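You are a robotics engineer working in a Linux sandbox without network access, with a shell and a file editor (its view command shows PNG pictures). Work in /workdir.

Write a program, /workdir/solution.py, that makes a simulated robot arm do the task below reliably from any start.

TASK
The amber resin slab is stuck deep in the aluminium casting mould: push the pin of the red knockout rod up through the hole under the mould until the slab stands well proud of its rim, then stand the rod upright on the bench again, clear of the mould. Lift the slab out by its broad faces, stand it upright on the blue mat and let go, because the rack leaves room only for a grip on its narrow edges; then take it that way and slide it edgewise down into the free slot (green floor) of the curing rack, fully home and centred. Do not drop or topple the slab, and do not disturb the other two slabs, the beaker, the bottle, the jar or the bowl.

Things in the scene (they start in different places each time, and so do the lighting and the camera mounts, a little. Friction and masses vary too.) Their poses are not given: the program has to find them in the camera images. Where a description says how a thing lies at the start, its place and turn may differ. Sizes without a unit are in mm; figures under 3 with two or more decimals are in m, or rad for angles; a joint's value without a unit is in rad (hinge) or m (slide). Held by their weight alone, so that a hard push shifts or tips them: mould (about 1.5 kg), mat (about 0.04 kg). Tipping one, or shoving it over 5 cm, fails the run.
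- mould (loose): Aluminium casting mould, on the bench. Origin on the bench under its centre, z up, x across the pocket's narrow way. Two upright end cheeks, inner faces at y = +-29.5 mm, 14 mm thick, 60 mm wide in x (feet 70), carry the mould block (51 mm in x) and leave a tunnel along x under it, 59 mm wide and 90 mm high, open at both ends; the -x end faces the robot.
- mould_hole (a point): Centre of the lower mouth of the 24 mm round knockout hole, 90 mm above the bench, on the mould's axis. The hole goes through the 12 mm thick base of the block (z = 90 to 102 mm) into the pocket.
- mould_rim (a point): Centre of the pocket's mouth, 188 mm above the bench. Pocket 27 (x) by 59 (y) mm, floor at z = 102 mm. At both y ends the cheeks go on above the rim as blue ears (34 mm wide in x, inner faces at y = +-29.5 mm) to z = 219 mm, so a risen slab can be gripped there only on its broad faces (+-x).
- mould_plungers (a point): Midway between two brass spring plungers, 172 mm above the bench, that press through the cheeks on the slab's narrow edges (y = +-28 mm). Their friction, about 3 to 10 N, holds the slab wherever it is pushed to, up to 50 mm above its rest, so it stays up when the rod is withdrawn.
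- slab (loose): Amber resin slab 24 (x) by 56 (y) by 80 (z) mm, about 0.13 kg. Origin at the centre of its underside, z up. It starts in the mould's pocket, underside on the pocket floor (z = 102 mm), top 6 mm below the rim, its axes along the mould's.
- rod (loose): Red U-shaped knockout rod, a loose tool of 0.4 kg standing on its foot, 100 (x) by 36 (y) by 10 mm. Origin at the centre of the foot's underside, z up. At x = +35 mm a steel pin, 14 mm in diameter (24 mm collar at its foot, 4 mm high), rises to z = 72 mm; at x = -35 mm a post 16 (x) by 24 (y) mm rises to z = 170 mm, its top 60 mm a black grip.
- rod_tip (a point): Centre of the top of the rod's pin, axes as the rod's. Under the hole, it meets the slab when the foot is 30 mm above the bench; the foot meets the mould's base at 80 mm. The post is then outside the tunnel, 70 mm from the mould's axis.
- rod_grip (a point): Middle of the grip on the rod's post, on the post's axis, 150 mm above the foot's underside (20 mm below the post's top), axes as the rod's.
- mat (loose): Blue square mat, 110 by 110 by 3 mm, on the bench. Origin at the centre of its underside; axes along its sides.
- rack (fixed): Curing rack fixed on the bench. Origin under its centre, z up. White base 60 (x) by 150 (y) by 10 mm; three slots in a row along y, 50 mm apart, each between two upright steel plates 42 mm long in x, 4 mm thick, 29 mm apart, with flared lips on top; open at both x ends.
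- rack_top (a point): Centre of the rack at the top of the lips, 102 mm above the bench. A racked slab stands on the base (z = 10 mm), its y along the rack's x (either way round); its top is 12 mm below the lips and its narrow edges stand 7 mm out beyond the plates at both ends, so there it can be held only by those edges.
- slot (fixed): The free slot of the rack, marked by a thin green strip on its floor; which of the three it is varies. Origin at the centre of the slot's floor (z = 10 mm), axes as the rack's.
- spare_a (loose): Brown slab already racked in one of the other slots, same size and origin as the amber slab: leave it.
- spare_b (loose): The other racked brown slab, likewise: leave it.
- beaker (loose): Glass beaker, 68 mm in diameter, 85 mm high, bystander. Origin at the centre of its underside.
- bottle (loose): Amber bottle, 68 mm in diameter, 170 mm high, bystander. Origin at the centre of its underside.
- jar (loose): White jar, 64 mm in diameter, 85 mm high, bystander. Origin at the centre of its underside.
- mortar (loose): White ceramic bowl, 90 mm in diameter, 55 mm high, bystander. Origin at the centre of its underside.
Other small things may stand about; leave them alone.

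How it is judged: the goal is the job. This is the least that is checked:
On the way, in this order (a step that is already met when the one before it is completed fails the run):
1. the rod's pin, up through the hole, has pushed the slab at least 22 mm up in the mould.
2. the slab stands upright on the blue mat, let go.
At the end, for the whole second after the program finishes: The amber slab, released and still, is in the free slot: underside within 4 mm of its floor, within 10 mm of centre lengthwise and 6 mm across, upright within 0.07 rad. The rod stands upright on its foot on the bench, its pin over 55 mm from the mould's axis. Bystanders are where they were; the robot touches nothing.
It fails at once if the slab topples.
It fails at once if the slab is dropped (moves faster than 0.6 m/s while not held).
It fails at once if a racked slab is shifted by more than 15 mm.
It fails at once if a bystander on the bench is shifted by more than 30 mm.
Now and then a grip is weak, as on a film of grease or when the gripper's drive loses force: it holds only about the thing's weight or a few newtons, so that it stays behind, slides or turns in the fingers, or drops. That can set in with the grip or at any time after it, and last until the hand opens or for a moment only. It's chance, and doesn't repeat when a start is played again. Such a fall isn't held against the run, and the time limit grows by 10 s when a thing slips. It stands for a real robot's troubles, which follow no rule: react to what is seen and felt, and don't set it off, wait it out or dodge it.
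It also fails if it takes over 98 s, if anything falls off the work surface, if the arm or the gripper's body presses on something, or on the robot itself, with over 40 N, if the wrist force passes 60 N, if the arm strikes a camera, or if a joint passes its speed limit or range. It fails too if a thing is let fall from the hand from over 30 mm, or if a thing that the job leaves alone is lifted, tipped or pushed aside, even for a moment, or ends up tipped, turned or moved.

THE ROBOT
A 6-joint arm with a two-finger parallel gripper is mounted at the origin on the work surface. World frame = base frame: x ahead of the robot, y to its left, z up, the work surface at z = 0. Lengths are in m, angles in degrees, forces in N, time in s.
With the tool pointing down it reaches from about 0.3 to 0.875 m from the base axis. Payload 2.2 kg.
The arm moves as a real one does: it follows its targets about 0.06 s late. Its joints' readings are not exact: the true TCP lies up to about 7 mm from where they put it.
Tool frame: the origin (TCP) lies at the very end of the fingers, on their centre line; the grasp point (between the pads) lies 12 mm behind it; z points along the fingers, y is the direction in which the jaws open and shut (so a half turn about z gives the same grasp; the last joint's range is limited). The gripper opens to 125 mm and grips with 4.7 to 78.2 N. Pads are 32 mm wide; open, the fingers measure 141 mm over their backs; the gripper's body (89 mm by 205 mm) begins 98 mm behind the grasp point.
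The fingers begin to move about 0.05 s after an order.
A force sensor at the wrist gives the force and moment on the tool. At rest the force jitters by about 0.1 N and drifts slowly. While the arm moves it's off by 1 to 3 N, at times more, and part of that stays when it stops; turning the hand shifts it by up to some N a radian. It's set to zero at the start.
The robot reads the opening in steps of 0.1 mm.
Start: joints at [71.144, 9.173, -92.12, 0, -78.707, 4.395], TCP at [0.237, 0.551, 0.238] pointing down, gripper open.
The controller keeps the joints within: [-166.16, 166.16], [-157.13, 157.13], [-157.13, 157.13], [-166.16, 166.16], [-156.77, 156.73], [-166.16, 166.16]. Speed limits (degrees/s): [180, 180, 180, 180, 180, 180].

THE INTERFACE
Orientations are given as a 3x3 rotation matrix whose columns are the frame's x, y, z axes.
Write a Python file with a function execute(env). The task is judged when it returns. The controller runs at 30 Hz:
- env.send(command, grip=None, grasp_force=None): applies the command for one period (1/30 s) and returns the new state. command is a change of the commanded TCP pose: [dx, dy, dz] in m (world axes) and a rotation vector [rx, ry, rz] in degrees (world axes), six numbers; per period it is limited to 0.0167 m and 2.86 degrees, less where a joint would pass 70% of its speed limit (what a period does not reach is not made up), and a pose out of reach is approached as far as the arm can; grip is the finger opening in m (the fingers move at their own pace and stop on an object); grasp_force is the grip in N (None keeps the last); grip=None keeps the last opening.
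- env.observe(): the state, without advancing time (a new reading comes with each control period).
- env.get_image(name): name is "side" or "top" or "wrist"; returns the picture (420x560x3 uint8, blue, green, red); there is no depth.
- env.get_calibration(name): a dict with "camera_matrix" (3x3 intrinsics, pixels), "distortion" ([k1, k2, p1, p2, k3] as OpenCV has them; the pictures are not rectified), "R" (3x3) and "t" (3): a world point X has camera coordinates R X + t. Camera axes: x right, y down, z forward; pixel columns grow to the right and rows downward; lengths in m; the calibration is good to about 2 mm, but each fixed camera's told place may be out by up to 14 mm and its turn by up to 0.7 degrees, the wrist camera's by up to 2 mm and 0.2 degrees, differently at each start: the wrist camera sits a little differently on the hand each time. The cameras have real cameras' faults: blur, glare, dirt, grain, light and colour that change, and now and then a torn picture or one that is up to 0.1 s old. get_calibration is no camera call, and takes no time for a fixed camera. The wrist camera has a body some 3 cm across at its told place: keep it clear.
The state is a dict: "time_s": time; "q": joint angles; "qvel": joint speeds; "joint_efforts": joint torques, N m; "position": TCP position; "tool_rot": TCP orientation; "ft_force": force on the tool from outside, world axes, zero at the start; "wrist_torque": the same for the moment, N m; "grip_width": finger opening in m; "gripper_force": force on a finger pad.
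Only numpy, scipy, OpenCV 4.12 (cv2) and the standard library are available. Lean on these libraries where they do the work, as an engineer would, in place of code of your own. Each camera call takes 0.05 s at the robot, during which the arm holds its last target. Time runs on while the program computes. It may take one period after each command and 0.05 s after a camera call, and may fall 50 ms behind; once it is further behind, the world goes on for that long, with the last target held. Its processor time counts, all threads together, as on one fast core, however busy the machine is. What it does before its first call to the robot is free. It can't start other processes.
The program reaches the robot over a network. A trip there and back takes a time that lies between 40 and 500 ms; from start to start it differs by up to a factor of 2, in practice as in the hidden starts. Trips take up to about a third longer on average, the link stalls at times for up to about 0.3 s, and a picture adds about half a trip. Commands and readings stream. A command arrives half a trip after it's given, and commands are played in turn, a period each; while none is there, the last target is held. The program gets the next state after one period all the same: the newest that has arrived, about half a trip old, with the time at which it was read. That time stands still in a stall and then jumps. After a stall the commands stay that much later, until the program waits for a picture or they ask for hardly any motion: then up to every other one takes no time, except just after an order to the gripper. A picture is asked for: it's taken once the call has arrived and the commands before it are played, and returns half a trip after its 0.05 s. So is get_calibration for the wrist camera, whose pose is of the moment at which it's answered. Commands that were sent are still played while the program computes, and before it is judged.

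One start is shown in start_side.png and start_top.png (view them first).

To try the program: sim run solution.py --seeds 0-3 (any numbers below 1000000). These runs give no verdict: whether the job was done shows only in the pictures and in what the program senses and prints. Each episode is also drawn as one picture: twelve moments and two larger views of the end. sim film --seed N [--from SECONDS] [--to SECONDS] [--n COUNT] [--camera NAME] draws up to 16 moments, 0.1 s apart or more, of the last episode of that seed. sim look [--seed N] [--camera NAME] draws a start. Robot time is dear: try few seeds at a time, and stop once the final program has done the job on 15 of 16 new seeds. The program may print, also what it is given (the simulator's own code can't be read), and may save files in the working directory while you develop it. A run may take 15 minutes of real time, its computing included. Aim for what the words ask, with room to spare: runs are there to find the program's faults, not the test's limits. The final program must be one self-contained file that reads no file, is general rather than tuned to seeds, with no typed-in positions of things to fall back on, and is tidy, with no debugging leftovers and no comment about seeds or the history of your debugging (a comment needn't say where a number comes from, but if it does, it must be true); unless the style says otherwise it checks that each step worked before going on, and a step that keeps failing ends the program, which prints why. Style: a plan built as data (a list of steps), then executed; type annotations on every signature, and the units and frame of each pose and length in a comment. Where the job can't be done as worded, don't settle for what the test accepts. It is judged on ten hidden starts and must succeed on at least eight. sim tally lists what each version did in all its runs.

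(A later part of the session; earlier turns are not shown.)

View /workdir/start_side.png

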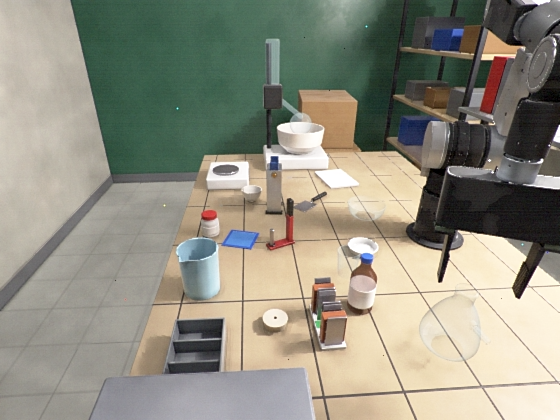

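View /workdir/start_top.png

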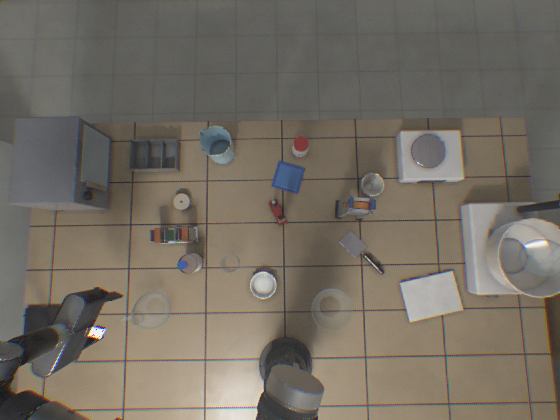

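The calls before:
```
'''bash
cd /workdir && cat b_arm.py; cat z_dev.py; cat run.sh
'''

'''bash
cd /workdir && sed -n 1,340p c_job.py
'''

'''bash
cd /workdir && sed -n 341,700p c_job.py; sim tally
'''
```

```text

# ----------------------------------------------------------------------------------------- arm

RATE = 30            # control periods per second
TURN_SPEED = 70.0    # degrees/s
SMOOTHING = 7        # periods; about one cycle of the arm's own sway, which averaging cancels
WEAK_SHARE = 0.88    # a pad force below this share of the ordered one is a weak grip
BUMP_FORCE = 22.0    # N; more than this in a move meant to be free is a collision


def pose_vector(tool: Array) -> Array:
    """A tool pose as x, y, z (m) and yaw, pitch, roll (degrees) away from pointing down."""
    level = Rotation.from_matrix((tool @ turn(x=180.0))[:3, :3])
    return np.r_[tool[:3, 3], level.as_euler("ZYX", degrees=True)]


def vector_pose(vector: Array) -> Array:
    return shift(*vector[:3]) @ turn(z=vector[3]) @ turn(y=vector[4]) @ turn(x=vector[5] + 180.0)


class Arm:
    """Smooth, force-watched motion, the gripper and the wrist camera."""

    def __init__(self, env: Any) -> None:
        self.env = env
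        self.states = [env.observe()]
        self.target = self.tool      # the commanded tool pose
        self.lens = env.get_calibration("wrist")
        told = np.eye(4)
        told[:3, :3], told[:3, 3] = self.lens["R"], self.lens["t"]
        self.states.append(env.observe())
        self.mount = inverse(self.tool) @ inverse(told)  # camera pose in the tool frame
        self.held_width: float | None = None             # opening on the thing held, m
        self.least_force = 0.0                           # pad force below which the grip is weak, N

    @property
    def tool(self) -> Array:
        """The tool pose by the joints' readings."""
        pose = shift(*self.states[-1]["position"])
        pose[:3, :3] = self.states[-1]["tool_rot"]
        return pose

    @property
    def width(self) -> float:
        return float(self.states[-1]["grip_width"])

    @property
    def time(self) -> float:
        return float(self.states[-1]["time_s"])

    def force(self, periods: int = 2) -> Array:
        """Force on the tool, world axes, N, averaged over the last periods."""
        return np.mean([state["ft_force"] for state in self.states[-periods:]], axis=0)

    def grip_lost(self) -> bool:
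        return self.held_width is not None and abs(self.width - self.held_width) > 4 * MM

    def grip_failing(self) -> bool:
        pad_force = max(state["gripper_force"] for state in self.states[-2:])
        return self.grip_lost() or pad_force < self.least_force

    def check_grip(self) -> None:
        if self.grip_failing():
            raise StepFailed("the thing left the fingers" if self.grip_lost() else "the grip went weak")

    def command(self, pose: Array, **gripper: float) -> None:
        spin = Rotation.from_matrix(pose[:3, :3] @ self.target[:3, :3].T).as_rotvec(degrees=True)
        self.states.append(self.env.send(np.r_[pose[:3, 3] - self.target[:3, 3], spin], **gripper))
        self.target = pose

    def wait(self, seconds: float) -> None:
        for _ in range(round(seconds * RATE)):
            self.command(self.target)

    def glide(self, poses: Sequence[Array], speed: float,
              stop: Callable[[], bool] = lambda: False) -> bool:
        """Go through tool poses at up to `speed` (m/s), rounding the corners between them.
        Returns True if `stop` ended the motion early."""
        knots = np.array([pose_vector(pose) for pose in (self.target, *poses)])
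        legs = np.diff(knots, axis=0)
        times = np.r_[0.0, np.cumsum(np.maximum(np.linalg.norm(legs[:, :3], axis=1) / speed,
                                                np.linalg.norm(legs[:, 3:], axis=1) / TURN_SPEED) + 1e-6)]
        window = SMOOTHING if np.abs(legs[:, :3]).sum() > 0.015 else SMOOTHING - 2
        ticks = np.arange(2 - window, np.ceil(times[-1] * RATE) + window) / RATE
        path = np.stack([np.interp(ticks, times, column) for column in knots.T], axis=1)
        for _ in range(2):
            path = uniform_filter1d(path, window, axis=0, mode="nearest")
        for vector in (*path[:-1], knots[-1]):
            self.command(vector_pose(vector))
            if stop():
                return True
        return False

    def move(self, *poses: Array, speed: float = 0.35) -> None:
        """Move through free space; fails on a collision or if the grip does."""
        rest = self.force(4)

        def bumped() -> bool:
            return bool(np.linalg.norm(self.force() - rest) > BUMP_FORCE)

        if self.glide(poses, speed, lambda: bumped() or self.grip_failing()):
            self.check_grip()
            self.back_off(6)
            raise StepFailed("the hand bumped into something")

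    def back_off(self, periods: int) -> None:
        """Ease a contact by going back to where the tool was some periods ago."""
        self.glide([shift(*(self.states[-periods]["position"] - self.target[:3, 3])) @ self.target], 0.1)

    def feel(self, *poses: Array, speed: float, limit: float) -> bool:
        """Move until the force against the motion passes `limit` (N). Returns whether it did."""
        way = poses[-1][:3, 3] - self.target[:3, 3]
        way /= np.linalg.norm(way) + 1e-9
        rest = self.force(6)

        def touching() -> bool:
            return bool((rest - self.force()) @ way > limit)

        def must_stop() -> bool:
            for _ in range(RATE):  # while the link stalls nothing can be felt, so do not go on
                if self.states[-1]["time_s"] > self.states[-2]["time_s"]:
                    break
                self.command(self.target)
            return touching() or self.grip_failing()

        stopped = self.glide(poses, speed, must_stop)
        if not stopped:
            self.wait(0.1)
        self.check_grip()
        touched = stopped or touching()
        if touched:
            self.back_off(2)
        return touched

    def settle(self) -> None:
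        """Wait until the arm is at rest."""
        self.wait(0.2)
        for _ in range(RATE):
            recent = np.array([(*state["position"], state["grip_width"] / 3) for state in self.states[-5:]])
            fresh = self.states[-1]["time_s"] - self.states[-5]["time_s"] > 0.09
            if fresh and np.ptp(recent, axis=0).max() < 0.6 * MM:
                return
            self.command(self.target)

    def set_fingers(self, width: float, force: float | None = None) -> float:
        """Order an opening (m) and wait until the fingers stop; returns the opening reached."""
        self.command(self.target, grip=width, grasp_force=force)
        before = self.width
        for period in range(2 * RATE):
            self.command(self.target)
            recent = [state["grip_width"] for state in self.states[-4:]]
            fresh = self.states[-1]["time_s"] - self.states[-4]["time_s"] > 0.06
            begun = abs(self.width - before) > 1 * MM or period > RATE // 2
            if abs(self.width - width) < 1.5 * MM or (begun and fresh and np.ptp(recent) < 0.25 * MM):
                break
        return self.width

    def grasp(self, size: float, force: float) -> None:
        """Close on a thing of a known size (m) with a force in N."""
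        width = self.set_fingers(0.0, force)
        if abs(width - size) > 3 * MM:
            self.release(size + 20 * MM)
            raise StepFailed(f"the fingers closed to {width / MM:.0f} mm, not {size / MM:.0f} mm")
        self.held_width, self.least_force = width, WEAK_SHARE * force

    def release(self, width: float) -> None:
        self.held_width, self.least_force = None, 0.0
        self.set_fingers(width)

    def look(self) -> View:
        """Take a wrist picture with the arm at rest."""
        self.settle()
        self.check_grip()
        picture = self.env.get_image("wrist")
        self.states.append(self.env.observe())
        matrix = np.asarray(self.lens["camera_matrix"])
        image = cv2.undistort(picture, matrix, np.asarray(self.lens["distortion"]))
        return View(np.float32(image), matrix, self.tool @ self.mount, self.tool, self.width)

    def trim_mount(self, views: Sequence[View]) -> list[View]:
        """Correct the camera's place on the hand by where the pads show; returns the views redone."""
        on_hand = [replace(view, camera=self.mount, tool=np.eye(4)) for view in views]
        pads = fit_shape(on_hand, pad_outline(views[0].width), np.eye(4), (3, 3, 2, 0, 0, 0),
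                         fingers_hide=False)
        if pads.support > 0.7:
            self.mount = inverse(pads.pose) @ self.mount
        return [replace(view, camera=view.tool @ self.mount) for view in views]


# ------------------------------------------------------------------------------- keeping clear

@dataclass(frozen=True)
class Obstacle:
    """An upright prism on the bench: a rectangle grown by a radius. Sizes in m, its own frame."""
    pose: Array
    half_x: float
    half_y: float
    radius: float
    height: float

    def distance(self, points: Array) -> Array:
        """Level distance from world points (..., 2), m."""
        local = np.abs((points - self.pose[:2, 3]) @ self.pose[:2, :2]) - (self.half_x, self.half_y)
        return np.linalg.norm(np.maximum(local, 0.0), axis=-1) + np.minimum(local.max(-1), 0.0) - self.radius


def plan_carry(start: Array, goal: Array, discs: Array, heights: Sequence[float],
               obstacles: Sequence[Obstacle]) -> list[Array]:
    """Poses that carry a thing to above `goal` by the lowest, then shortest, clear way with at
    most one corner. discs: (x, y, radius) covering the thing in its own frame; heights: the
    heights of its underside to choose from; all m."""
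    first, last = start[:2, 3], goal[:2, 3]
    grid = np.arange(-0.16, 0.161, 0.01)
    corners = (first + last) / 2 + np.array([(0.0, 0.0), *itertools.product(grid, grid)])
    legs = np.linalg.norm(corners - first, axis=1), np.linalg.norm(last - corners, axis=1)
    share = legs[0] / (legs[0] + legs[1] + 1e-9)
    swing = wrap(yaw_of(goal) - yaw_of(start))
    along = np.linspace(0.0, 1.0, 16)
    centres = np.concatenate([first + (corners - first)[:, None] * along[:, None],
                              corners[:, None] + (last - corners)[:, None] * along[:, None]], axis=1)
    progress = np.hstack([np.outer(share, along), share[:, None] + np.outer(1 - share, along)])
    spokes = np.exp(1j * np.radians(yaw_of(start) + swing * progress))[..., None] * (discs[:, :2] @ (1, 1j))
    points = centres[:, :, None] + np.stack([spokes.real, spokes.imag], axis=-1)
    gaps = [(obstacle.distance(points) - discs[:, 2]).min(2) for obstacle in obstacles]
    for height in heights:
        clear = np.ones(len(corners), bool)
        for obstacle, gap in zip(obstacles, gaps):
            if obstacle.height + 10 * MM > height:
                # No way can be asked to be roomier than its own ends, but the goal must be free.
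                clear &= gap.min(1) > min(20 * MM, gap[0, 0], max(gap[0, -1], 3 * MM)) - 2 * MM
        if clear.any():
            best = 0 if clear[0] else np.argmin(np.where(clear, legs[0] + legs[1], np.inf))
            corner = shift(*corners[best], height) @ turn(z=yaw_of(start) + swing * share[best])
            return [corner] * bool(best) + [at_height(upright(goal), height)]
    raise StepFailed("there is no clear way to carry it")


# Points all over the underside of the gripper's body, tool frame, m.
HAND_BODY = np.array(list(itertools.product(np.linspace(-0.065, 0.045, 9), np.linspace(-0.103, 0.103, 16), [-0.110])))


def hand_gap(tool: Array, obstacles: Sequence[Obstacle]) -> float:
    """Level gap (m) between the gripper's body, pointing down, and what stands as high as it."""
    points = apply(tool, HAND_BODY)
    return min((float(obstacle.distance(points[:, :2]).min()) for obstacle in obstacles
                if obstacle.height > points[0, 2] - 8 * MM), default=1.0)


# ---- dev tail
import pickle
np.set_printoptions(precision=2,suppress=True,linewidth=170)
_L=dict(fits=[],notes=[],tgt=[]); _A=[]
def _vec(p): return np.r_[p[:3,3]*1e3,Rotation.from_matrix(p[:3,:3]).as_rotvec(degrees=True)]
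def note(tag,*a):
    print('     %.1f'%_A[0].states[-1]['time_s'],tag,*[_vec(x) if getattr(x,'shape',0)==(4,4) else (round(float(x),3) if isinstance(x,float) else x) for x in a])
_fs=fit_shape
def fit_shape(views,shape,guess,spread,blockers=Shape(),fingers_hide=True):
    f=_fs(views,shape,guess,spread,blockers,fingers_hide)
    _L['fits'].append(dict(t=_A[0].states[-1]['time_s'],views=views,shape=shape,guess=guess,spread=spread,bl=blockers,pose=f.pose,sup=f.support)); return f
_i=Arm.__init__
def _init(s,env): _A.append(s); _i(s,env)
Arm.__init__=_init
_c=Arm.command
def _cmd(s,pose,**g): _c(s,pose,**g); _L['tgt'].append((pose,s.states[-1]))
Arm.command=_cmd
_ex=execute
def execute(env):
    key=int(env.get_calibration('top')['t'][0]*1e6); print('KEY',key)
    try: _ex(env)
    finally:
        C={}
        def V(v): return C.setdefault(id(v),(v.image.astype(np.uint8),v.matrix,v.camera,v.tool,v.width))
        for f in _L['fits']:
            f['views']=[V(v) for v in f['views']]; f['shape']=(f['shape'].solids,f['shape'].edges); f['bl']=f['bl'].solids
        pickle.dump(_L,open(f'd/r_{key}.pkl','wb'))
cat a_vision.py b_arm.py c_job.py z_dev.py > dev.py; sim run dev.py --seeds $1 > log_$1.txt; grep -v -e "done: \(surv\|meas\|reach\|bring\|lift\|slide\)" -e drawn -e " way " -e "rod in hand" -e "done: [pcs]" -e " survey " log_$1.txt
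```

```text

# ------------------------------------------------------------------------------------- the job

SURVEY_STOPS = ((0.54, 0.30), (0.54, 0.06), (0.54, -0.18))  # TCP x, y that show the whole reach, m
SURVEY_Z = 0.42        # TCP height for the survey, m
SAFE_Z = 0.26          # TCP height above everything within reach, m
GOOD_FIT = 0.6         # least support of an outline that is believed

ROD_HEIGHT = 0.170     # m
ROD_GRIP = pointing_down(-0.035, 0.0, 0.128, -90.0)  # tool pose in the rod's frame
ROD_TIP = shift(0.035, 0.0, 0.072)                   # top of the pin in the rod's frame
ROD_DISCS = np.array([(x, 0.0, 0.021) for x in (-0.033, -0.011, 0.011, 0.033)])  # cover the foot, m
ROD_OPENING = 0.042    # finger opening round the post, m
ROD_CARRY_HEIGHTS = (0.032, 0.070, 0.100, 0.118)     # of the foot above the bench, m
TUNNEL_MOUTH = shift(-0.094)                         # rod pose before the tunnel, mould frame
# The pin top's way into the tunnel: x, y, z in the mould's frame (m), and the tilt (degrees)
# that lifts the foot's tail over low things lying before the mould.
TUNNEL_WAY = ((-0.043, 0.0, 0.083, 10.0), (-0.018, 0.0, 0.083, 10.0), (0.0, 0.0, 0.083, 5.0))
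IN_HOLE = (0.0, 0.0, 0.097, 0.0)                     # likewise, just short of the slab
SLAB_REST = 0.102      # height of the slab's underside in the mould's frame at the start, m
PUSH = 0.042           # how far the slab is pushed up, m
WELL_PROUD = 0.030     # least rise of the slab that counts as pushed up, m
PLUNGERS_HOLD = 0.050  # greatest rise at which the plungers hold it, m
LEAST_RISE = 0.020     # least rise at which the fingers can still take it, m
# Where the pin ends each try at the push: x, y in the mould's frame, m. If the slab sinks after
# a straight push, leaning it on a wall of the pocket helps the plungers hold it.
PUSH_ENDS = ((0.0, 0.0),) + ((-0.0035, 0.0), (0.0, -0.0035), (0.0, 0.0035)) * 2

MAT_TOP = 0.003        # m
SLAB_HEIGHT = 0.080    # m
SLAB_DISCS = np.array([(0.0, 0.0, 0.042)])           # covers the slab and the fingers on it, m
SLAB_CARRY_HEIGHTS = (0.122, 0.188, 0.240)           # of its underside above the bench, m
FACE_GRIP = pointing_down(0.0, 0.0, 0.194, -90.0)    # tool pose in the mould's frame
FACE_OPENING = 0.046   # finger opening round the broad faces, m
EDGE_OPENING = 0.080   # finger opening round the narrow edges, m
TURNING_Z = 0.130      # TCP height at which the gripper's body turns above the mould's ears, m
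DEEP_GRIP = 0.034      # how far the fingers reach down the narrow edges, m
SHALLOW_GRIP = 0.020   # the same where the gripper's body must pass over the bottle or the rod, m


@dataclass
class Job:
    """What is known so far. Poses are in the world frame as the arm's readings have it."""
    arm: Arm
    mould: Array = field(init=False)
    rod: Array = field(init=False)
    rod_home: Array = field(init=False)   # where the rod stood at the start
    mat: Array = field(init=False)
    rack: Array = field(init=False)
    free_y: float = field(init=False)     # the free slot's y in the rack's frame, m
    slab: Array = field(init=False)
    in_hand: Array = field(init=False)    # pose of the thing held, in the tool frame
    vessels: list[Obstacle] = field(default_factory=list)
    bottle_found: bool = False
    slab_rise: float = 0.0                # of the slab above its rest in the mould, m
    been_on_mat: bool = False

    def held(self) -> Array:
        """Where the thing held is at the commanded tool pose."""
        return self.arm.target @ self.in_hand

    def tool_for(self, pose: Array) -> Array:
        """The tool pose that puts the thing held at a pose."""
        return pose @ inverse(self.in_hand)

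    def fixtures(self) -> Shape:
        """The mould and the rack, which may hide other things; world frame."""
        return MOULD.blocking(self.mould) + rack_shape(self.free_y).blocking(self.rack)

    def obstacles(self, with_rod: bool = True) -> list[Obstacle]:
        things = [Obstacle(self.mould, 0.035, 0.052, 0.0, 0.030),   # feet
                  Obstacle(self.mould, 0.030, 0.044, 0.0, 0.188),   # cheeks
                  Obstacle(self.mould, 0.008, 0.057, 0.0, 0.180),   # plungers
                  Obstacle(self.mould, 0.017, 0.044, 0.0, 0.226),   # ears and risen slab
                  Obstacle(self.rack, 0.030, 0.075, 0.0, 0.102), *self.vessels]
        return things + [Obstacle(self.rod @ shift(-0.035), 0.008, 0.012, 0.0, 0.170)] * with_rod

    def pin_in_mould(self, rod: Array) -> Array:
        """The pin top's place in the mould's frame, m."""
        return (inverse(self.mould) @ rod @ ROD_TIP)[:3, 3]

    def in_tunnel(self, rod: Array) -> bool:
        x, y, _ = self.pin_in_mould(rod)
        return bool(abs(x) < 0.050 and abs(y) < 0.025)

    def slots(self) -> list[Array]:
        """The racked slab's pose, either way round."""
        return [self.rack @ shift(0.0, self.free_y, RACK_FLOOR) @ turn(z=yaw) for yaw in (-90.0, 90.0)]


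def believed(fit: Fit, name: str, least: float = GOOD_FIT) -> Array:
    if fit.support < least:
        raise StepFailed(f"the {name} is not seen where it should be (match {fit.support:.2f})")
    return fit.pose


def sight(job: Job, name: str, fitter: Callable[[View], Fit]) -> tuple[Array, View]:
    """A thing's pose from a picture taken now, or from a second one if the first is bad."""
    view = job.arm.look()
    fit = fitter(view)
    if fit.support < GOOD_FIT:
        view = job.arm.look()
        fit = fitter(view)
    return believed(fit, name), view


def travel(arm: Arm, goal: Array) -> None:
    """Take the empty hand to a tool pose at SAFE_Z or higher, rising first if need be."""
    if arm.target[2, 3] < SAFE_Z - 0.01:
        arm.move(at_height(arm.target, SAFE_Z), at_height(arm.target, SAFE_Z + 0.01), goal)
    else:
        arm.move(goal)


def measure(job: Job, name: str, shape: Shape, guess: Array, hover: Array, opening: float,
            blockers: Shape = Shape()) -> Array:
    """Pose of a standing thing from two pictures: one from straight above it, then one from
    `hover` (a tool pose in the thing's frame), where the hand is left with `opening` (m)."""
    arm = job.arm
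    travel(arm, at_height(guess @ hover, SAFE_Z) @ shift(-arm.mount[0, 3]))
    arm.command(arm.target, grip=opening)
    rough, above = sight(job, name, lambda view: fit_shape([view], shape, guess, (10, 10, 4, 0, 0, 8), blockers))
    arm.move(at_height(rough @ hover, SAFE_Z), rough @ hover, speed=0.25)
    return sight(job, name, lambda view: fit_shape([above, view], shape, rough, (2, 2, 5, 0, 0, 2), blockers))[0]


def see_held(job: Job, name: str, shape: Shape, height: float) -> float:
    """Measure how a thing of some height (m) sits in the fingers; returns how far its underside
    has slipped, m. It is taken to have slid along them, and swung too only if that fits badly."""
    in_tool = shape.placed(job.in_hand)

    def fitter(view: View) -> Fit:
        for spread in ((1, 0.5, 4, 0, 0.3, 0), (4, 0.5, 4, 0, 10, 0)):
            fit = best_fit(fit_shape([view], in_tool, view.tool @ shift(z=drop), spread, job.fixtures())
                           for drop in np.arange(0.0, max(height - job.in_hand[2, 3], MM), 0.007))
            if fit.support > GOOD_FIT + 0.1:
                break
        return fit

    moved, view = sight(job, name, fitter)
    now = inverse(view.tool) @ moved @ job.in_hand
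    slip = float(np.linalg.norm(now[:3, 3] - job.in_hand[:3, 3]))
    note(name + " held", inverse(job.in_hand) @ now)
    if slip > 3 * MM:
        job.in_hand = now
    return slip


def set_down(job: Job, place: Array, opening: float) -> None:
    """Lower the thing held towards a pose until its landing is felt, and open to `opening` (m)."""
    arm = job.arm
    arm.least_force = 0.0
    landed = (job.held()[2, 3] > place[2, 3] + 0.006
              and arm.feel(job.tool_for(shift(z=0.005) @ place), speed=0.04, limit=5.0))
    if not landed:
        arm.feel(job.tool_for(shift(z=-0.008) @ place), speed=0.012, limit=2.2)
    note("down", inverse(place) @ job.held())
    arm.release(opening)


def overlook(job: Job, place: Array) -> list[View]:
    """Two pictures from high up of the bench round a pose."""
    views = []
    for side in (-0.05, 0.05):
        travel(job.arm, pointing_down(place[0, 3] - 0.03, place[1, 3] + side, SURVEY_Z - 0.08, 0.0))
        job.arm.command(job.arm.target, grip=0.125)
        views.append(job.arm.look())
    return views


def spot_rod(views: Sequence[View]) -> Array:
    """The rod's pose: of the two likeliest red places, either way round, the best outline."""
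    yaws = range(-180, 180, 8)
    first = believed(find_patches(views, ROD_PATCHES, yaws), "rod", 0.2)
    second = find_patches(views, ROD_PATCHES, yaws, map_distance(first) > 0.06).pose
    return believed(best_fit(fit_shape(views, ROD, place @ turn(z=yaw), (6, 6, 0, 0, 0, 6))
                             for place in (first, second) for yaw in (0.0, 180.0)), "rod", 0.45)


def spot_rack(views: Sequence[View]) -> tuple[Array, float]:
    """The rack's pose and its free slot's y (rack frame, m), by colours and outline together."""
    options = []
    for free_y in SLOT_PLACES:
        colours = find_patches(views, rack_patches(free_y), range(-60, 61, 6))
        outline = fit_shape(views[:2], rack_shape(free_y), colours.pose, (6, 6, 0, 0, 0, 6))
        options.append((colours.quality + outline.quality, outline, free_y))
    note("racks", [(round(o[0], 2), round(o[1].quality, 2), round(o[1].support, 2)) for o in options])
    _, outline, free_y = max(options, key=lambda option: option[0])
    return believed(outline, "rack"), free_y


def survey(job: Job) -> None:
    """Find everything roughly, from high above the bench."""
    arm = job.arm
    views = []
    for x, y in SURVEY_STOPS:
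        travel(arm, pointing_down(x, y, SURVEY_Z, 0.0))
        views.append(arm.look())
        arm.target = arm.tool  # at rest the arm stands on its target, which was only guessed so far
    views = arm.trim_mount(views)
    job.mat = believed(find_patches(views, MAT_PATCHES, range(-45, 45, 6)), "mat", 0.4)
    job.mould = believed(find_patches(views, MOULD_PATCHES, range(-60, 61, 6)), "mould", 0.25)
    job.rod = job.rod_home = spot_rod(views)
    job.rack, job.free_y = spot_rack(views)
    note("survey", job.mat, job.mould, job.rod, job.rack)

    known = np.array([pose[:2, 3] for pose in (job.mat, job.mould, job.rod, job.rack)])
    job.vessels = [Obstacle(pose, 0.0, 0.0, (radius + 3) * MM, height * MM)
                   for radius, height in ((33, 85), (43, 55)) for pose in find_rims(views, radius, height)
                   if np.linalg.norm(known - pose[:2, 3], axis=1).min() > 0.065]
    bottle = find_patches(views, BOTTLE_PATCHES, [0.0],
                          (map_distance(job.mould) > 0.10) & (map_distance(job.mat) > 0.10))
    job.bottle_found = bottle.support > 0.5
    if job.bottle_found:
        job.vessels += [Obstacle(bottle.pose, 0.0, 0.0, 0.034, 0.145), Obstacle(bottle.pose, 0.0, 0.0, 0.020, 0.170)]


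def measure_mould(job: Job) -> None:
    job.mould = measure(job, "mould", MOULD, job.mould, pointing_down(0.0, 0.0, SAFE_Z, -90.0), 0.125)


# The rod.

def reach_for_rod(job: Job) -> None:
    job.rod = measure(job, "rod", ROD, job.rod, shift(z=0.070) @ ROD_GRIP, ROD_OPENING, job.fixtures())
    job.arm.move(job.rod @ ROD_GRIP, speed=0.12)


def see_rod_standing(job: Job, spread: float) -> View:
    """Measure the rod on the bench afresh, up to `spread` (mm) from where it was."""
    job.rod, view = sight(job, "rod", lambda view: fit_shape(
        [view], ROD, job.rod, (spread, spread, 0, 0, 0, 4), job.fixtures()))
    return view


def check_rod_held(job: Job) -> None:
    if see_held(job, "rod", ROD, ROD_HEIGHT) > 3.5 * MM:
        raise StepFailed("the rod has slipped in the fingers")


def lift_rod(job: Job) -> None:
    """Grip the post across its thin way, so that the pads bear the push's moment flat on."""
    arm = job.arm
    job.in_hand = inverse(ROD_GRIP)
    arm.grasp(0.016, 75.0)
    job.in_hand = inverse(see_rod_standing(job, 3).tool) @ job.rod
    note("rod in hand", ROD_GRIP @ job.in_hand)
    arm.move(shift(z=0.011 if job.in_tunnel(job.rod) else 0.030) @ arm.target, speed=0.08)
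    check_rod_held(job)


def carry_rod(job: Job, goal: Array) -> None:
    way = plan_carry(job.held(), goal, ROD_DISCS, ROD_CARRY_HEIGHTS, job.obstacles(with_rod=False))
    note("way", *way)
    arm, height, least_force = job.arm, way[0][2, 3], job.arm.least_force
    if height > ROD_CARRY_HEIGHTS[0]:
        arm.move(job.tool_for(at_height(job.held(), height)), speed=0.15)
        arm.least_force = 0.0  # there is no setting it down while it is over other things
    for pose in way:
        arm.move(job.tool_for(pose), speed=0.18)
    arm.least_force = least_force


def pin_at(job: Job, x: float, y: float, z: float, tilt: float = 0.0) -> Array:
    """The tool pose that puts the pin's top at x, y, z (m, mould frame) with a tilt in degrees."""
    return job.tool_for(job.mould @ shift(x, y, z) @ turn(y=tilt) @ inverse(ROD_TIP))


def bring_pin_under_hole(job: Job) -> None:
    if job.slab_rise > WELL_PROUD:
        return
    if job.in_tunnel(job.held()):
        job.arm.move(pin_at(job, *TUNNEL_WAY[-1]), speed=0.04)
        return
    carry_rod(job, job.mould @ TUNNEL_MOUTH)
    job.arm.move(pin_at(job, *TUNNEL_WAY[0]), speed=0.10)
    check_rod_held(job)
    job.arm.move(*[pin_at(job, *stop) for stop in TUNNEL_WAY[1:]], speed=0.05)


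def fit_slab_in_mould(job: Job, view: View) -> Fit:
    """The slab at whatever height it stands in the mould."""
    return best_fit(fit_shape([view], SLAB, job.mould @ shift(z=SLAB_REST + rise), (2.5, 0.3, 5, 0, 0, 2),
                              MOULD.blocking(job.mould))
                    for rise in np.arange(0.006, 0.070, 0.009))


def rise_of(job: Job, slab: Array) -> float:
    """How far a slab pose is above its rest in the mould, m."""
    return float(slab[2, 3] - job.mould[2, 3] - SLAB_REST)


def slab_stays_up(job: Job) -> bool:
    """Whether two pictures, a moment apart, show the slab well proud and not sinking."""
    first = job.arm.look()
    before = fit_slab_in_mould(job, first)
    job.arm.wait(0.3)
    # Both heights are found the same way, so that they share their errors.
    before, after = (fit_shape([view], SLAB, before.pose, (0, 0, 9, 0, 0, 0), MOULD.blocking(job.mould))
                     for view in (first, job.arm.look()))
    note("stays", rise_of(job, before.pose), before.support, rise_of(job, after.pose), after.support)
    stays = (min(before.support, after.support) > GOOD_FIT and rise_of(job, after.pose) > WELL_PROUD
             and before.pose[2, 3] - after.pose[2, 3] < 2 * MM)
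    job.slab_rise = rise_of(job, after.pose) if stays else 0.0
    return stays


def push_slab_up(job: Job) -> None:
    if job.slab_rise > WELL_PROUD:
        return
    arm, top = job.arm, SLAB_REST + PUSH
    arm.wait(0.2)
    if arm.feel(pin_at(job, *IN_HOLE), speed=0.02, limit=6.0):
        arm.move(pin_at(job, *TUNNEL_WAY[-1]), speed=0.04)
        arm.settle()
        raise StepFailed("the pin missed the hole", resume="measure the mould")
    for x, y in PUSH_ENDS:
        if x or y:
            arm.move(pin_at(job, 0.0, 0.0, top - 0.004), speed=0.04)
        arm.feel(pin_at(job, x, y, top), speed=0.012 if x or y else 0.04, limit=18.0)
        arm.move(pin_at(job, x, y, top - 0.012), speed=0.05)
        if slab_stays_up(job):
            break
        check_rod_held(job)
        print("the slab does not stay up: pushing it again")
    else:
        raise StepFailed("the plungers do not hold the slab up")
    if arm.feel(pin_at(job, *IN_HOLE), pin_at(job, *TUNNEL_WAY[-1]), speed=0.05, limit=8.0):
        raise StepFailed("the rod met the bench early, so it has slipped")


def lower_rod(job: Job) -> None:
    """Set the rod down on the bench right where it is."""
    job.rod = at_height(upright(job.held()), job.rod[2, 3])
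    set_down(job, job.rod, ROD_OPENING)


def stand_rod(job: Job) -> None:
    """Draw the rod out of the tunnel and stand it where it was found."""
    arm = job.arm
```

```text
    if job.in_tunnel(job.held()):
        pin_x = job.pin_in_mould(job.held())[0]
        way_out = [stop for stop in TUNNEL_WAY[:0:-1] if stop[0] < pin_x - 2 * MM] + [TUNNEL_WAY[0]]
        arm.move(*[pin_at(job, *stop) for stop in way_out],
                 job.tool_for(job.mould @ shift(z=ROD_CARRY_HEIGHTS[0]) @ TUNNEL_MOUTH), speed=0.07)
    carry_rod(job, job.rod_home)
    if job.held()[2, 3] > 0.045:
        arm.move(job.tool_for(at_height(job.held(), 0.045)), speed=0.15)
    lower_rod(job)
    arm.move(shift(z=0.070) @ arm.target, speed=0.2)
    see_rod_standing(job, 6)
    if np.linalg.norm(job.pin_in_mould(job.rod)[:2]) < 0.060:
        raise StepFailed("the rod stands too near the mould")


def recover_rod(job: Job) -> str:
    """Get the rod standing on the bench and let go of it, ready for a fresh grip."""
    arm = job.arm
    if arm.held_width is None:
        with suppress(StepFailed):  # in the tunnel it is too well hidden to be spotted from afar
            job.rod = spot_rod(overlook(job, job.rod))
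        return "reach for the rod"
    try:
        lower_rod(job)
        see_rod_standing(job, 8)
        arm.move(job.rod @ ROD_GRIP, speed=0.06)
        return "lift the rod"
    except StepFailed:
        arm.release(ROD_OPENING)
        return "reach for the rod"


# The slab.

def seated(job: Job, slab: Array) -> Array:
    """A gripped slab's pose in the tool frame. The jaws centre and square it, which leaves only
    its place along the pads to be taken from its pose before the grip."""
    loose = inverse(job.arm.tool) @ slab
    return shift(loose[0, 3], 0.0, loose[2, 3]) @ turn(z=90.0 * round(yaw_of(loose) / 90.0)) @ turn(x=180.0)


def note_slab_in_mould(job: Job, view: View) -> None:
    """Take the slab's height in the mould from a picture; fail if it is too low to grip."""
    slab = fit_slab_in_mould(job, view)
    if slab.support < GOOD_FIT:
        slab = fit_slab_in_mould(job, job.arm.look())
    job.slab_rise = rise_of(job, slab.pose) if slab.support > GOOD_FIT else 0.0
    note("rise", job.slab_rise, slab.support)
    job.slab = job.mould @ shift(z=SLAB_REST + job.slab_rise)
    if job.slab_rise < LEAST_RISE:
        raise StepFailed("the slab is not standing proud of the mould", resume="reach for the rod")


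def reach_for_faces(job: Job) -> None:
    arm = job.arm
    travel(arm, job.mould @ at_height(FACE_GRIP, SAFE_Z + 0.005))
    arm.command(arm.target, grip=0.110)
    risen = SLAB.blocking(job.mould @ shift(z=SLAB_REST + job.slab_rise))
    job.mould, view = sight(job, "mould", lambda view: fit_shape([view], MOULD, job.mould, (5, 5, 0, 0, 0, 4), risen))
    note_slab_in_mould(job, view)
    arm.command(arm.target, grip=FACE_OPENING)
    arm.move(job.mould @ FACE_GRIP, speed=0.12)


def lift_by_faces(job: Job) -> None:
    """Draw the slab up while the plungers can still catch it, check the grip, then lift it out."""
    arm = job.arm
    arm.grasp(0.024, 60.0)
    job.in_hand = seated(job, job.slab)
    arm.move(shift(z=0.010) @ arm.target, speed=0.05)
    if see_held(job, "slab", SLAB, SLAB_HEIGHT) > 6 * MM:
        raise StepFailed("the slab has slipped in the fingers")
    arm.move(job.tool_for(at_height(job.held(), job.mould[2, 3] + 0.232)), speed=0.12)


def recover_in_mould(job: Job) -> str:
    """Give the slab back to the plungers and let go of it, ready for a fresh grip."""
    arm = job.arm
    arm.least_force = 0.0
    try:
        if arm.held_width is not None:
            if rise_of(job, job.held()) > PLUNGERS_HOLD + 0.006:
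                arm.feel(job.tool_for(at_height(job.held(), job.mould[2, 3] + SLAB_REST + PLUNGERS_HOLD)),
                         speed=0.05, limit=10.0)
            arm.release(FACE_OPENING)
            arm.move(job.mould @ FACE_GRIP, speed=0.06)
            note_slab_in_mould(job, arm.look())
            return "lift the slab by its broad faces"
    except StepFailed:
        arm.release(FACE_OPENING)
    return "reach for the broad faces"


def edge_grips(job: Job) -> list[Array]:
    """The two tool poses, in the slab's frame, that grip its narrow edges as deep as there is
    room for at the rack."""
    def grips(depth: float) -> list[Array]:
        return [pointing_down(0.0, 0.0, SLAB_HEIGHT - depth, yaw) for yaw in (0.0, 180.0)]

    room = min(hand_gap(job.slots()[0] @ grip, job.obstacles()) for grip in grips(DEEP_GRIP))
    return grips(DEEP_GRIP if job.bottle_found and room > 0.015 else SHALLOW_GRIP)


def grip_cost(job: Job, tool: Array) -> float:
    """How badly a tool pose suits: tight for the gripper's body, or far round the last joint."""
    wrist = abs(wrap(yaw_of(tool) - np.degrees(np.arctan2(tool[1, 3], tool[0, 3]))))
    crowding = max(0.0, 0.025 - hand_gap(tool, job.obstacles()))
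    return 4 * (crowding / MM) ** 2 + abs(yaw_of(tool) + 90.0) + 1e4 * (wrist > 150 or abs(yaw_of(tool)) > 170)


def choose_place(job: Job) -> Array:
    """A pose for the slab on the mat in which the hand has room for both grips."""
    grips, now = edge_grips(job), inverse(job.in_hand)
    offsets = [0j, *(0.025 * np.exp(1j * np.radians(np.arange(0, 360, 30))))]  # from the mat's centre, m

    def cost(place: Array) -> float:
        return (grip_cost(job, place @ now) + min(grip_cost(job, place @ grip) for grip in grips)
                + np.linalg.norm(place[:2, 3] - job.mat[:2, 3]) / MM)

    heading = yaw_of(now)
    return min((shift(*job.mat[:2, 3], MAT_TOP) @ shift(offset.real, offset.imag) @ turn(z=yaw - heading)
                for offset in offsets for yaw in range(-150, 31, 15)), key=cost)


def stand_slab_on_mat(job: Job) -> None:
    arm, place = job.arm, choose_place(job)
    arm.least_force = 0.0  # from here on the mat is the nearest safe place, however the grip is
    note("place", place, hand_gap(job.tool_for(place), job.obstacles()), [round(hand_gap(place @ g, job.obstacles()),3) for g in edge_grips(job)])
    above = at_height(place, job.held()[2, 3])
    arm.move(job.tool_for(above), speed=0.22)
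    arm.move(job.tool_for(shift(z=0.032) @ place), speed=0.22)
    with suppress(StepFailed):  # unseen, it is still safely lowered by feel
        if see_held(job, "slab", SLAB, SLAB_HEIGHT) > 3 * MM:
            arm.move(job.tool_for(at_height(place, max(job.held()[2, 3], 0.020))), speed=0.05)
    job.slab = place
    set_down(job, place, FACE_OPENING + 0.006)
    job.been_on_mat = True


def reach_for_edges(job: Job) -> None:
    """Check from above that the slab stands free, and put the open fingers round its narrow edges."""
    arm = job.arm
    grip = min(edge_grips(job), key=lambda grip: grip_cost(job, job.slab @ grip))
    hover = at_height(job.slab @ grip, TURNING_Z)
    if np.linalg.norm(arm.target[:2, 3] - hover[:2, 3]) > 0.02:
        travel(arm, at_height(hover, SAFE_Z))
    else:
        arm.move(at_height(arm.target, TURNING_Z), speed=0.2)
    arm.command(arm.target, grip=EDGE_OPENING)
    arm.move(hover)
    see_slab_standing(job, 10)
    note("slab on mat", job.slab, grip)
    arm.move(at_height(job.slab @ grip, TURNING_Z - 0.015), job.slab @ grip, speed=0.12)


def see_slab_standing(job: Job, spread: float) -> None:
    """Measure the standing slab afresh, up to `spread` (mm) from where it was."""
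    job.slab = sight(job, "slab", lambda view: fit_shape(
        [view], SLAB, job.slab, (spread, spread, 0, 0, 0, 6), job.fixtures()))[0]


def lift_by_edges(job: Job) -> None:
    arm = job.arm
    arm.grasp(0.056, 60.0)
    job.in_hand = seated(job, job.slab)
    see_slab_standing(job, 3)
    job.in_hand = seated(job, job.slab)
    arm.move(shift(z=0.012) @ arm.target, speed=0.06)
    if see_held(job, "slab", SLAB, SLAB_HEIGHT) > 5 * MM:
        raise StepFailed("the slab has slipped in the fingers")
    arm.move(job.tool_for(at_height(job.held(), SLAB_CARRY_HEIGHTS[0])), speed=0.15)


def recover_on_mat(job: Job) -> str:
    """Stand the slab back where it was and let go of it, ready for a fresh grip."""
    arm = job.arm
    arm.least_force = 0.0
    if arm.held_width is None:
        return recover_fallen_slab(job)
    try:
        if job.held()[2, 3] > 0.045 and not arm.grip_lost():
            arm.move(job.tool_for(at_height(job.held(), 0.040)), speed=0.15)
        set_down(job, job.slab, EDGE_OPENING)
        see_slab_standing(job, 6)
        grip = min(edge_grips(job), key=lambda grip: abs(wrap(yaw_of(job.slab @ grip) - yaw_of(arm.target))))
        arm.move(job.slab @ grip, speed=0.06)
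        return "lift the slab by its narrow edges"
    except StepFailed:
        arm.release(EDGE_OPENING)
        return "reach for the narrow edges"


def slot_pose(job: Job) -> Array:
    """The racked slab's pose, the way round that brings the camera to the rack's -y side."""
    return min(job.slots(), key=lambda pose: abs(wrap(yaw_of(job.tool_for(pose)) - yaw_of(job.rack) + 90.0)))


def bring_slab_over_slot(job: Job) -> None:
    """Measure the rack first from beside the slot, the slab out of the way, then from above it."""
    if not job.been_on_mat:
        raise StepFailed("the slab has not stood on the mat yet")
    arm, rack = job.arm, rack_shape(job.free_y)
    arm.least_force = 0.0  # from here on the slot is the nearest safe place, however the grip is
    beside = job.rack @ shift(y=0.060 - job.free_y / 2) @ inverse(job.rack) @ slot_pose(job)
    way = plan_carry(job.held(), beside, SLAB_DISCS, SLAB_CARRY_HEIGHTS, job.obstacles())
    note("way", *way)
    height = way[0][2, 3]
    if height > job.held()[2, 3] + 0.005:
        arm.move(job.tool_for(at_height(job.held(), height)), speed=0.15)
    arm.move(*[job.tool_for(pose) for pose in way], speed=0.2)
    job.rack, aside = sight(job, "rack", lambda view: fit_shape(
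        [view], rack, job.rack, (10, 10, 4, 0, 0, 8), SLAB.blocking(job.held())))
    arm.move(job.tool_for(at_height(slot_pose(job), height)),
             job.tool_for(at_height(slot_pose(job), SLAB_CARRY_HEIGHTS[0])), speed=0.15)
    job.rack = sight(job, "rack", lambda view: fit_shape(
        [aside, view], rack, job.rack, (2, 2, 4, 0, 0, 2), SLAB.blocking(job.held())))[0]
    note("rack", job.rack)
    see_held(job, "slab", SLAB, SLAB_HEIGHT)


def slide_slab_home(job: Job) -> None:
    arm, home = job.arm, slot_pose(job)
    job.slab = home
    if arm.feel(*[job.tool_for(shift(z=z) @ home) for z in (0.102, 0.040)], speed=0.04, limit=8.0):
        raise StepFailed("the slab caught on the rack")
    set_down(job, home, EDGE_OPENING - 0.004)
    arm.move(at_height(arm.target, 0.140), speed=0.15)


def check_racked(job: Job) -> None:
    job.slab = sight(job, "slab", lambda view: fit_shape(
        [view], SLAB, job.slab, (3, 12, 6, 0, 0, 4), job.fixtures()))[0]
    across, along, up = (inverse(job.slots()[0]) @ job.slab)[:3, 3]
    note("final", inverse(job.slots()[0]) @ job.slab)
    if abs(across) > 4 * MM or abs(along) > 6 * MM or up > 3.5 * MM:
        raise StepFailed(f"the slab is {across / MM:.0f} mm across, {along / MM:.0f} mm along and "
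                         f"{up / MM:.0f} mm up from home", resume="reach for the narrow edges")


def recover_in_transit(job: Job) -> str:
    """Go on with the slab if it is still held; else look for it."""
    arm = job.arm
    if arm.held_width is None or arm.grip_lost():
        return recover_fallen_slab(job)
    if not job.been_on_mat:
        arm.move(job.tool_for(at_height(job.held(), SLAB_CARRY_HEIGHTS[-1])), speed=0.1)
        return "stand the slab on the mat"
    arm.move(job.tool_for(at_height(job.held(), SLAB_CARRY_HEIGHTS[0])), speed=0.1)
    return "bring the slab over the slot"


def recover_fallen_slab(job: Job) -> str:
    """Look for a slab that has left the fingers: in the slot, or standing anywhere else."""
    arm = job.arm
    last_seen = job.slab if arm.held_width is None else job.held()
    arm.release(EDGE_OPENING)
    home = job.slots()[0]
    if job.been_on_mat and np.linalg.norm(last_seen[:2, 3] - home[:2, 3]) < 0.03:
        arm.move(at_height(arm.target, max(arm.target[2, 3], 0.140)), speed=0.15)
        racked = fit_shape([arm.look()], SLAB, home, (3, 15, 4, 0, 0, 4), job.fixtures())
        if racked.support > GOOD_FIT:
            job.slab = racked.pose
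            return "check the racked slab"
    views = overlook(job, last_seen)
    allowed = np.all([map_distance(last_seen) < 0.15,
                      *(thing.distance(MAP_POINTS) > 0.02 for thing in job.obstacles())], axis=0)
    rough = believed(find_patches(views, SLAB_PATCHES, range(-90, 90, 8), allowed), "fallen slab", 0.2)
    standing = fit_shape(views, SLAB, rough, (10, 10, 3, 0, 0, 8), job.fixtures())
    note("fallen", standing.pose, standing.support)
    if standing.support < GOOD_FIT + 0.1:
        raise StepFailed("the fallen slab is not standing upright")
    job.slab = standing.pose
    return "reach for the narrow edges"


def start_over(job: Job) -> str:
    job.arm.release(0.125)
    return "survey the bench"


# ------------------------------------------------------------------------------------ the plan

@dataclass(frozen=True)
class Step:
    """`action` does and checks the step; after a failure `recover` makes things safe and names
    the step to go on from."""
    name: str
    action: Callable[[Job], None]
    recover: Callable[[Job], str]


PLAN = [
    Step("survey the bench", survey, start_over),
    Step("measure the mould", measure_mould, start_over),
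    Step("reach for the rod", reach_for_rod, recover_rod),
    Step("lift the rod", lift_rod, recover_rod),
    Step("bring the pin under the hole", bring_pin_under_hole, recover_rod),
    Step("push the slab up", push_slab_up, recover_rod),
    Step("stand the rod on the bench", stand_rod, recover_rod),
    Step("reach for the broad faces", reach_for_faces, recover_in_mould),
    Step("lift the slab by its broad faces", lift_by_faces, recover_in_mould),
    Step("stand the slab on the mat", stand_slab_on_mat, recover_in_transit),
    Step("reach for the narrow edges", reach_for_edges, recover_on_mat),
    Step("lift the slab by its narrow edges", lift_by_edges, recover_on_mat),
    Step("bring the slab over the slot", bring_slab_over_slot, recover_in_transit),
    Step("slide the slab home", slide_slab_home, recover_in_transit),
    Step("check the racked slab", check_racked, recover_in_transit),
]
MOST_FAILURES = 5  # of one step


def execute(env: Any) -> None:
    """Run the plan, recovering from failed steps until one has failed too often."""
    job = Job(Arm(env))
    names = [step.name for step in PLAN]
    failures: Counter[str] = Counter()
    index = 0
    while index < len(PLAN):
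        step = PLAN[index]
        try:
            step.action(job)
            print(f"{job.arm.time:5.1f} s  done: {step.name}")
            index += 1
        except StepFailed as failure:
            print(f"{job.arm.time:5.1f} s  failed: {step.name}: {failure}")
            failures[step.name] += 1
            if failures[step.name] > MOST_FAILURES:
                print(f"giving up: '{step.name}' keeps failing")
                return
            try:
                resume = step.recover(job)
            except StepFailed as worse:
                print(f"giving up: no way to recover, because {worse}")
                return
            index = names.index(failure.resume or resume)
    print("the slab is racked and the rod stands clear")
versions 1-2: 4 runs
version 3, p2.py: 6 runs, on seeds 3,9,11,18,20,24; peak wrist force 8 N, highest fall 0 mm, largest shift of a thing to be left alone 0 mm
version 4, dev.py: 1 runs, on seeds 3; peak wrist force 10 N, highest fall 0 mm, largest shift of a thing to be left alone 0 mm
version 5, dev2.py: 3 runs, on seeds 0-1,3; peak wrist force 8 N, highest fall 0 mm, largest shift of a thing to be left alone 0 mm
version 6, dev2.py: 1 runs, on seeds 3; peak wrist force 8 N, highest fall 0 mm, largest shift of a thing to be left alone 0 mm
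version 7, dev.py: 6 runs, on seeds 0-2,4-6; peak wrist force 28 N, highest fall 0 mm, largest shift of a thing to be left alone 0 mm
version 8, dev2.py: 1 runs, on seeds 3; peak wrist force 9 N, highest fall 0 mm, largest shift of a thing to be left alone 0 mm
version 9, dev.py: 6 runs, on seeds 3,7-10,20; peak wrist force 17 N, highest fall 1 mm, largest shift of a thing to be left alone 0 mm
version 10, dev.py: 6 runs, on seeds 10-15; peak wrist force 18 N, highest fall 0 mm, largest shift of a thing to be left alone 0 mm
version 11, dev.py: 8 runs, on seeds 16-19,21-24; peak wrist force 27 N, highest fall 0 mm, largest shift of a thing to be left alone 0 mm
version 12, dev2.py: 2 runs, on seeds 22-23; peak wrist force 18 N, highest fall 10 mm, largest shift of a thing to be left alone 0 mm
version 13, dev2.py: 2 runs, on seeds 22-23; peak wrist force 24 N, highest fall 0 mm, largest shift of a thing to be left alone 0 mm
version 14, dev2.py: 1 runs, on seeds 22; peak wrist force 18 N, highest fall 0 mm, largest shift of a thing to be left alone 0 mm
The program as it stands hasn't run.
```

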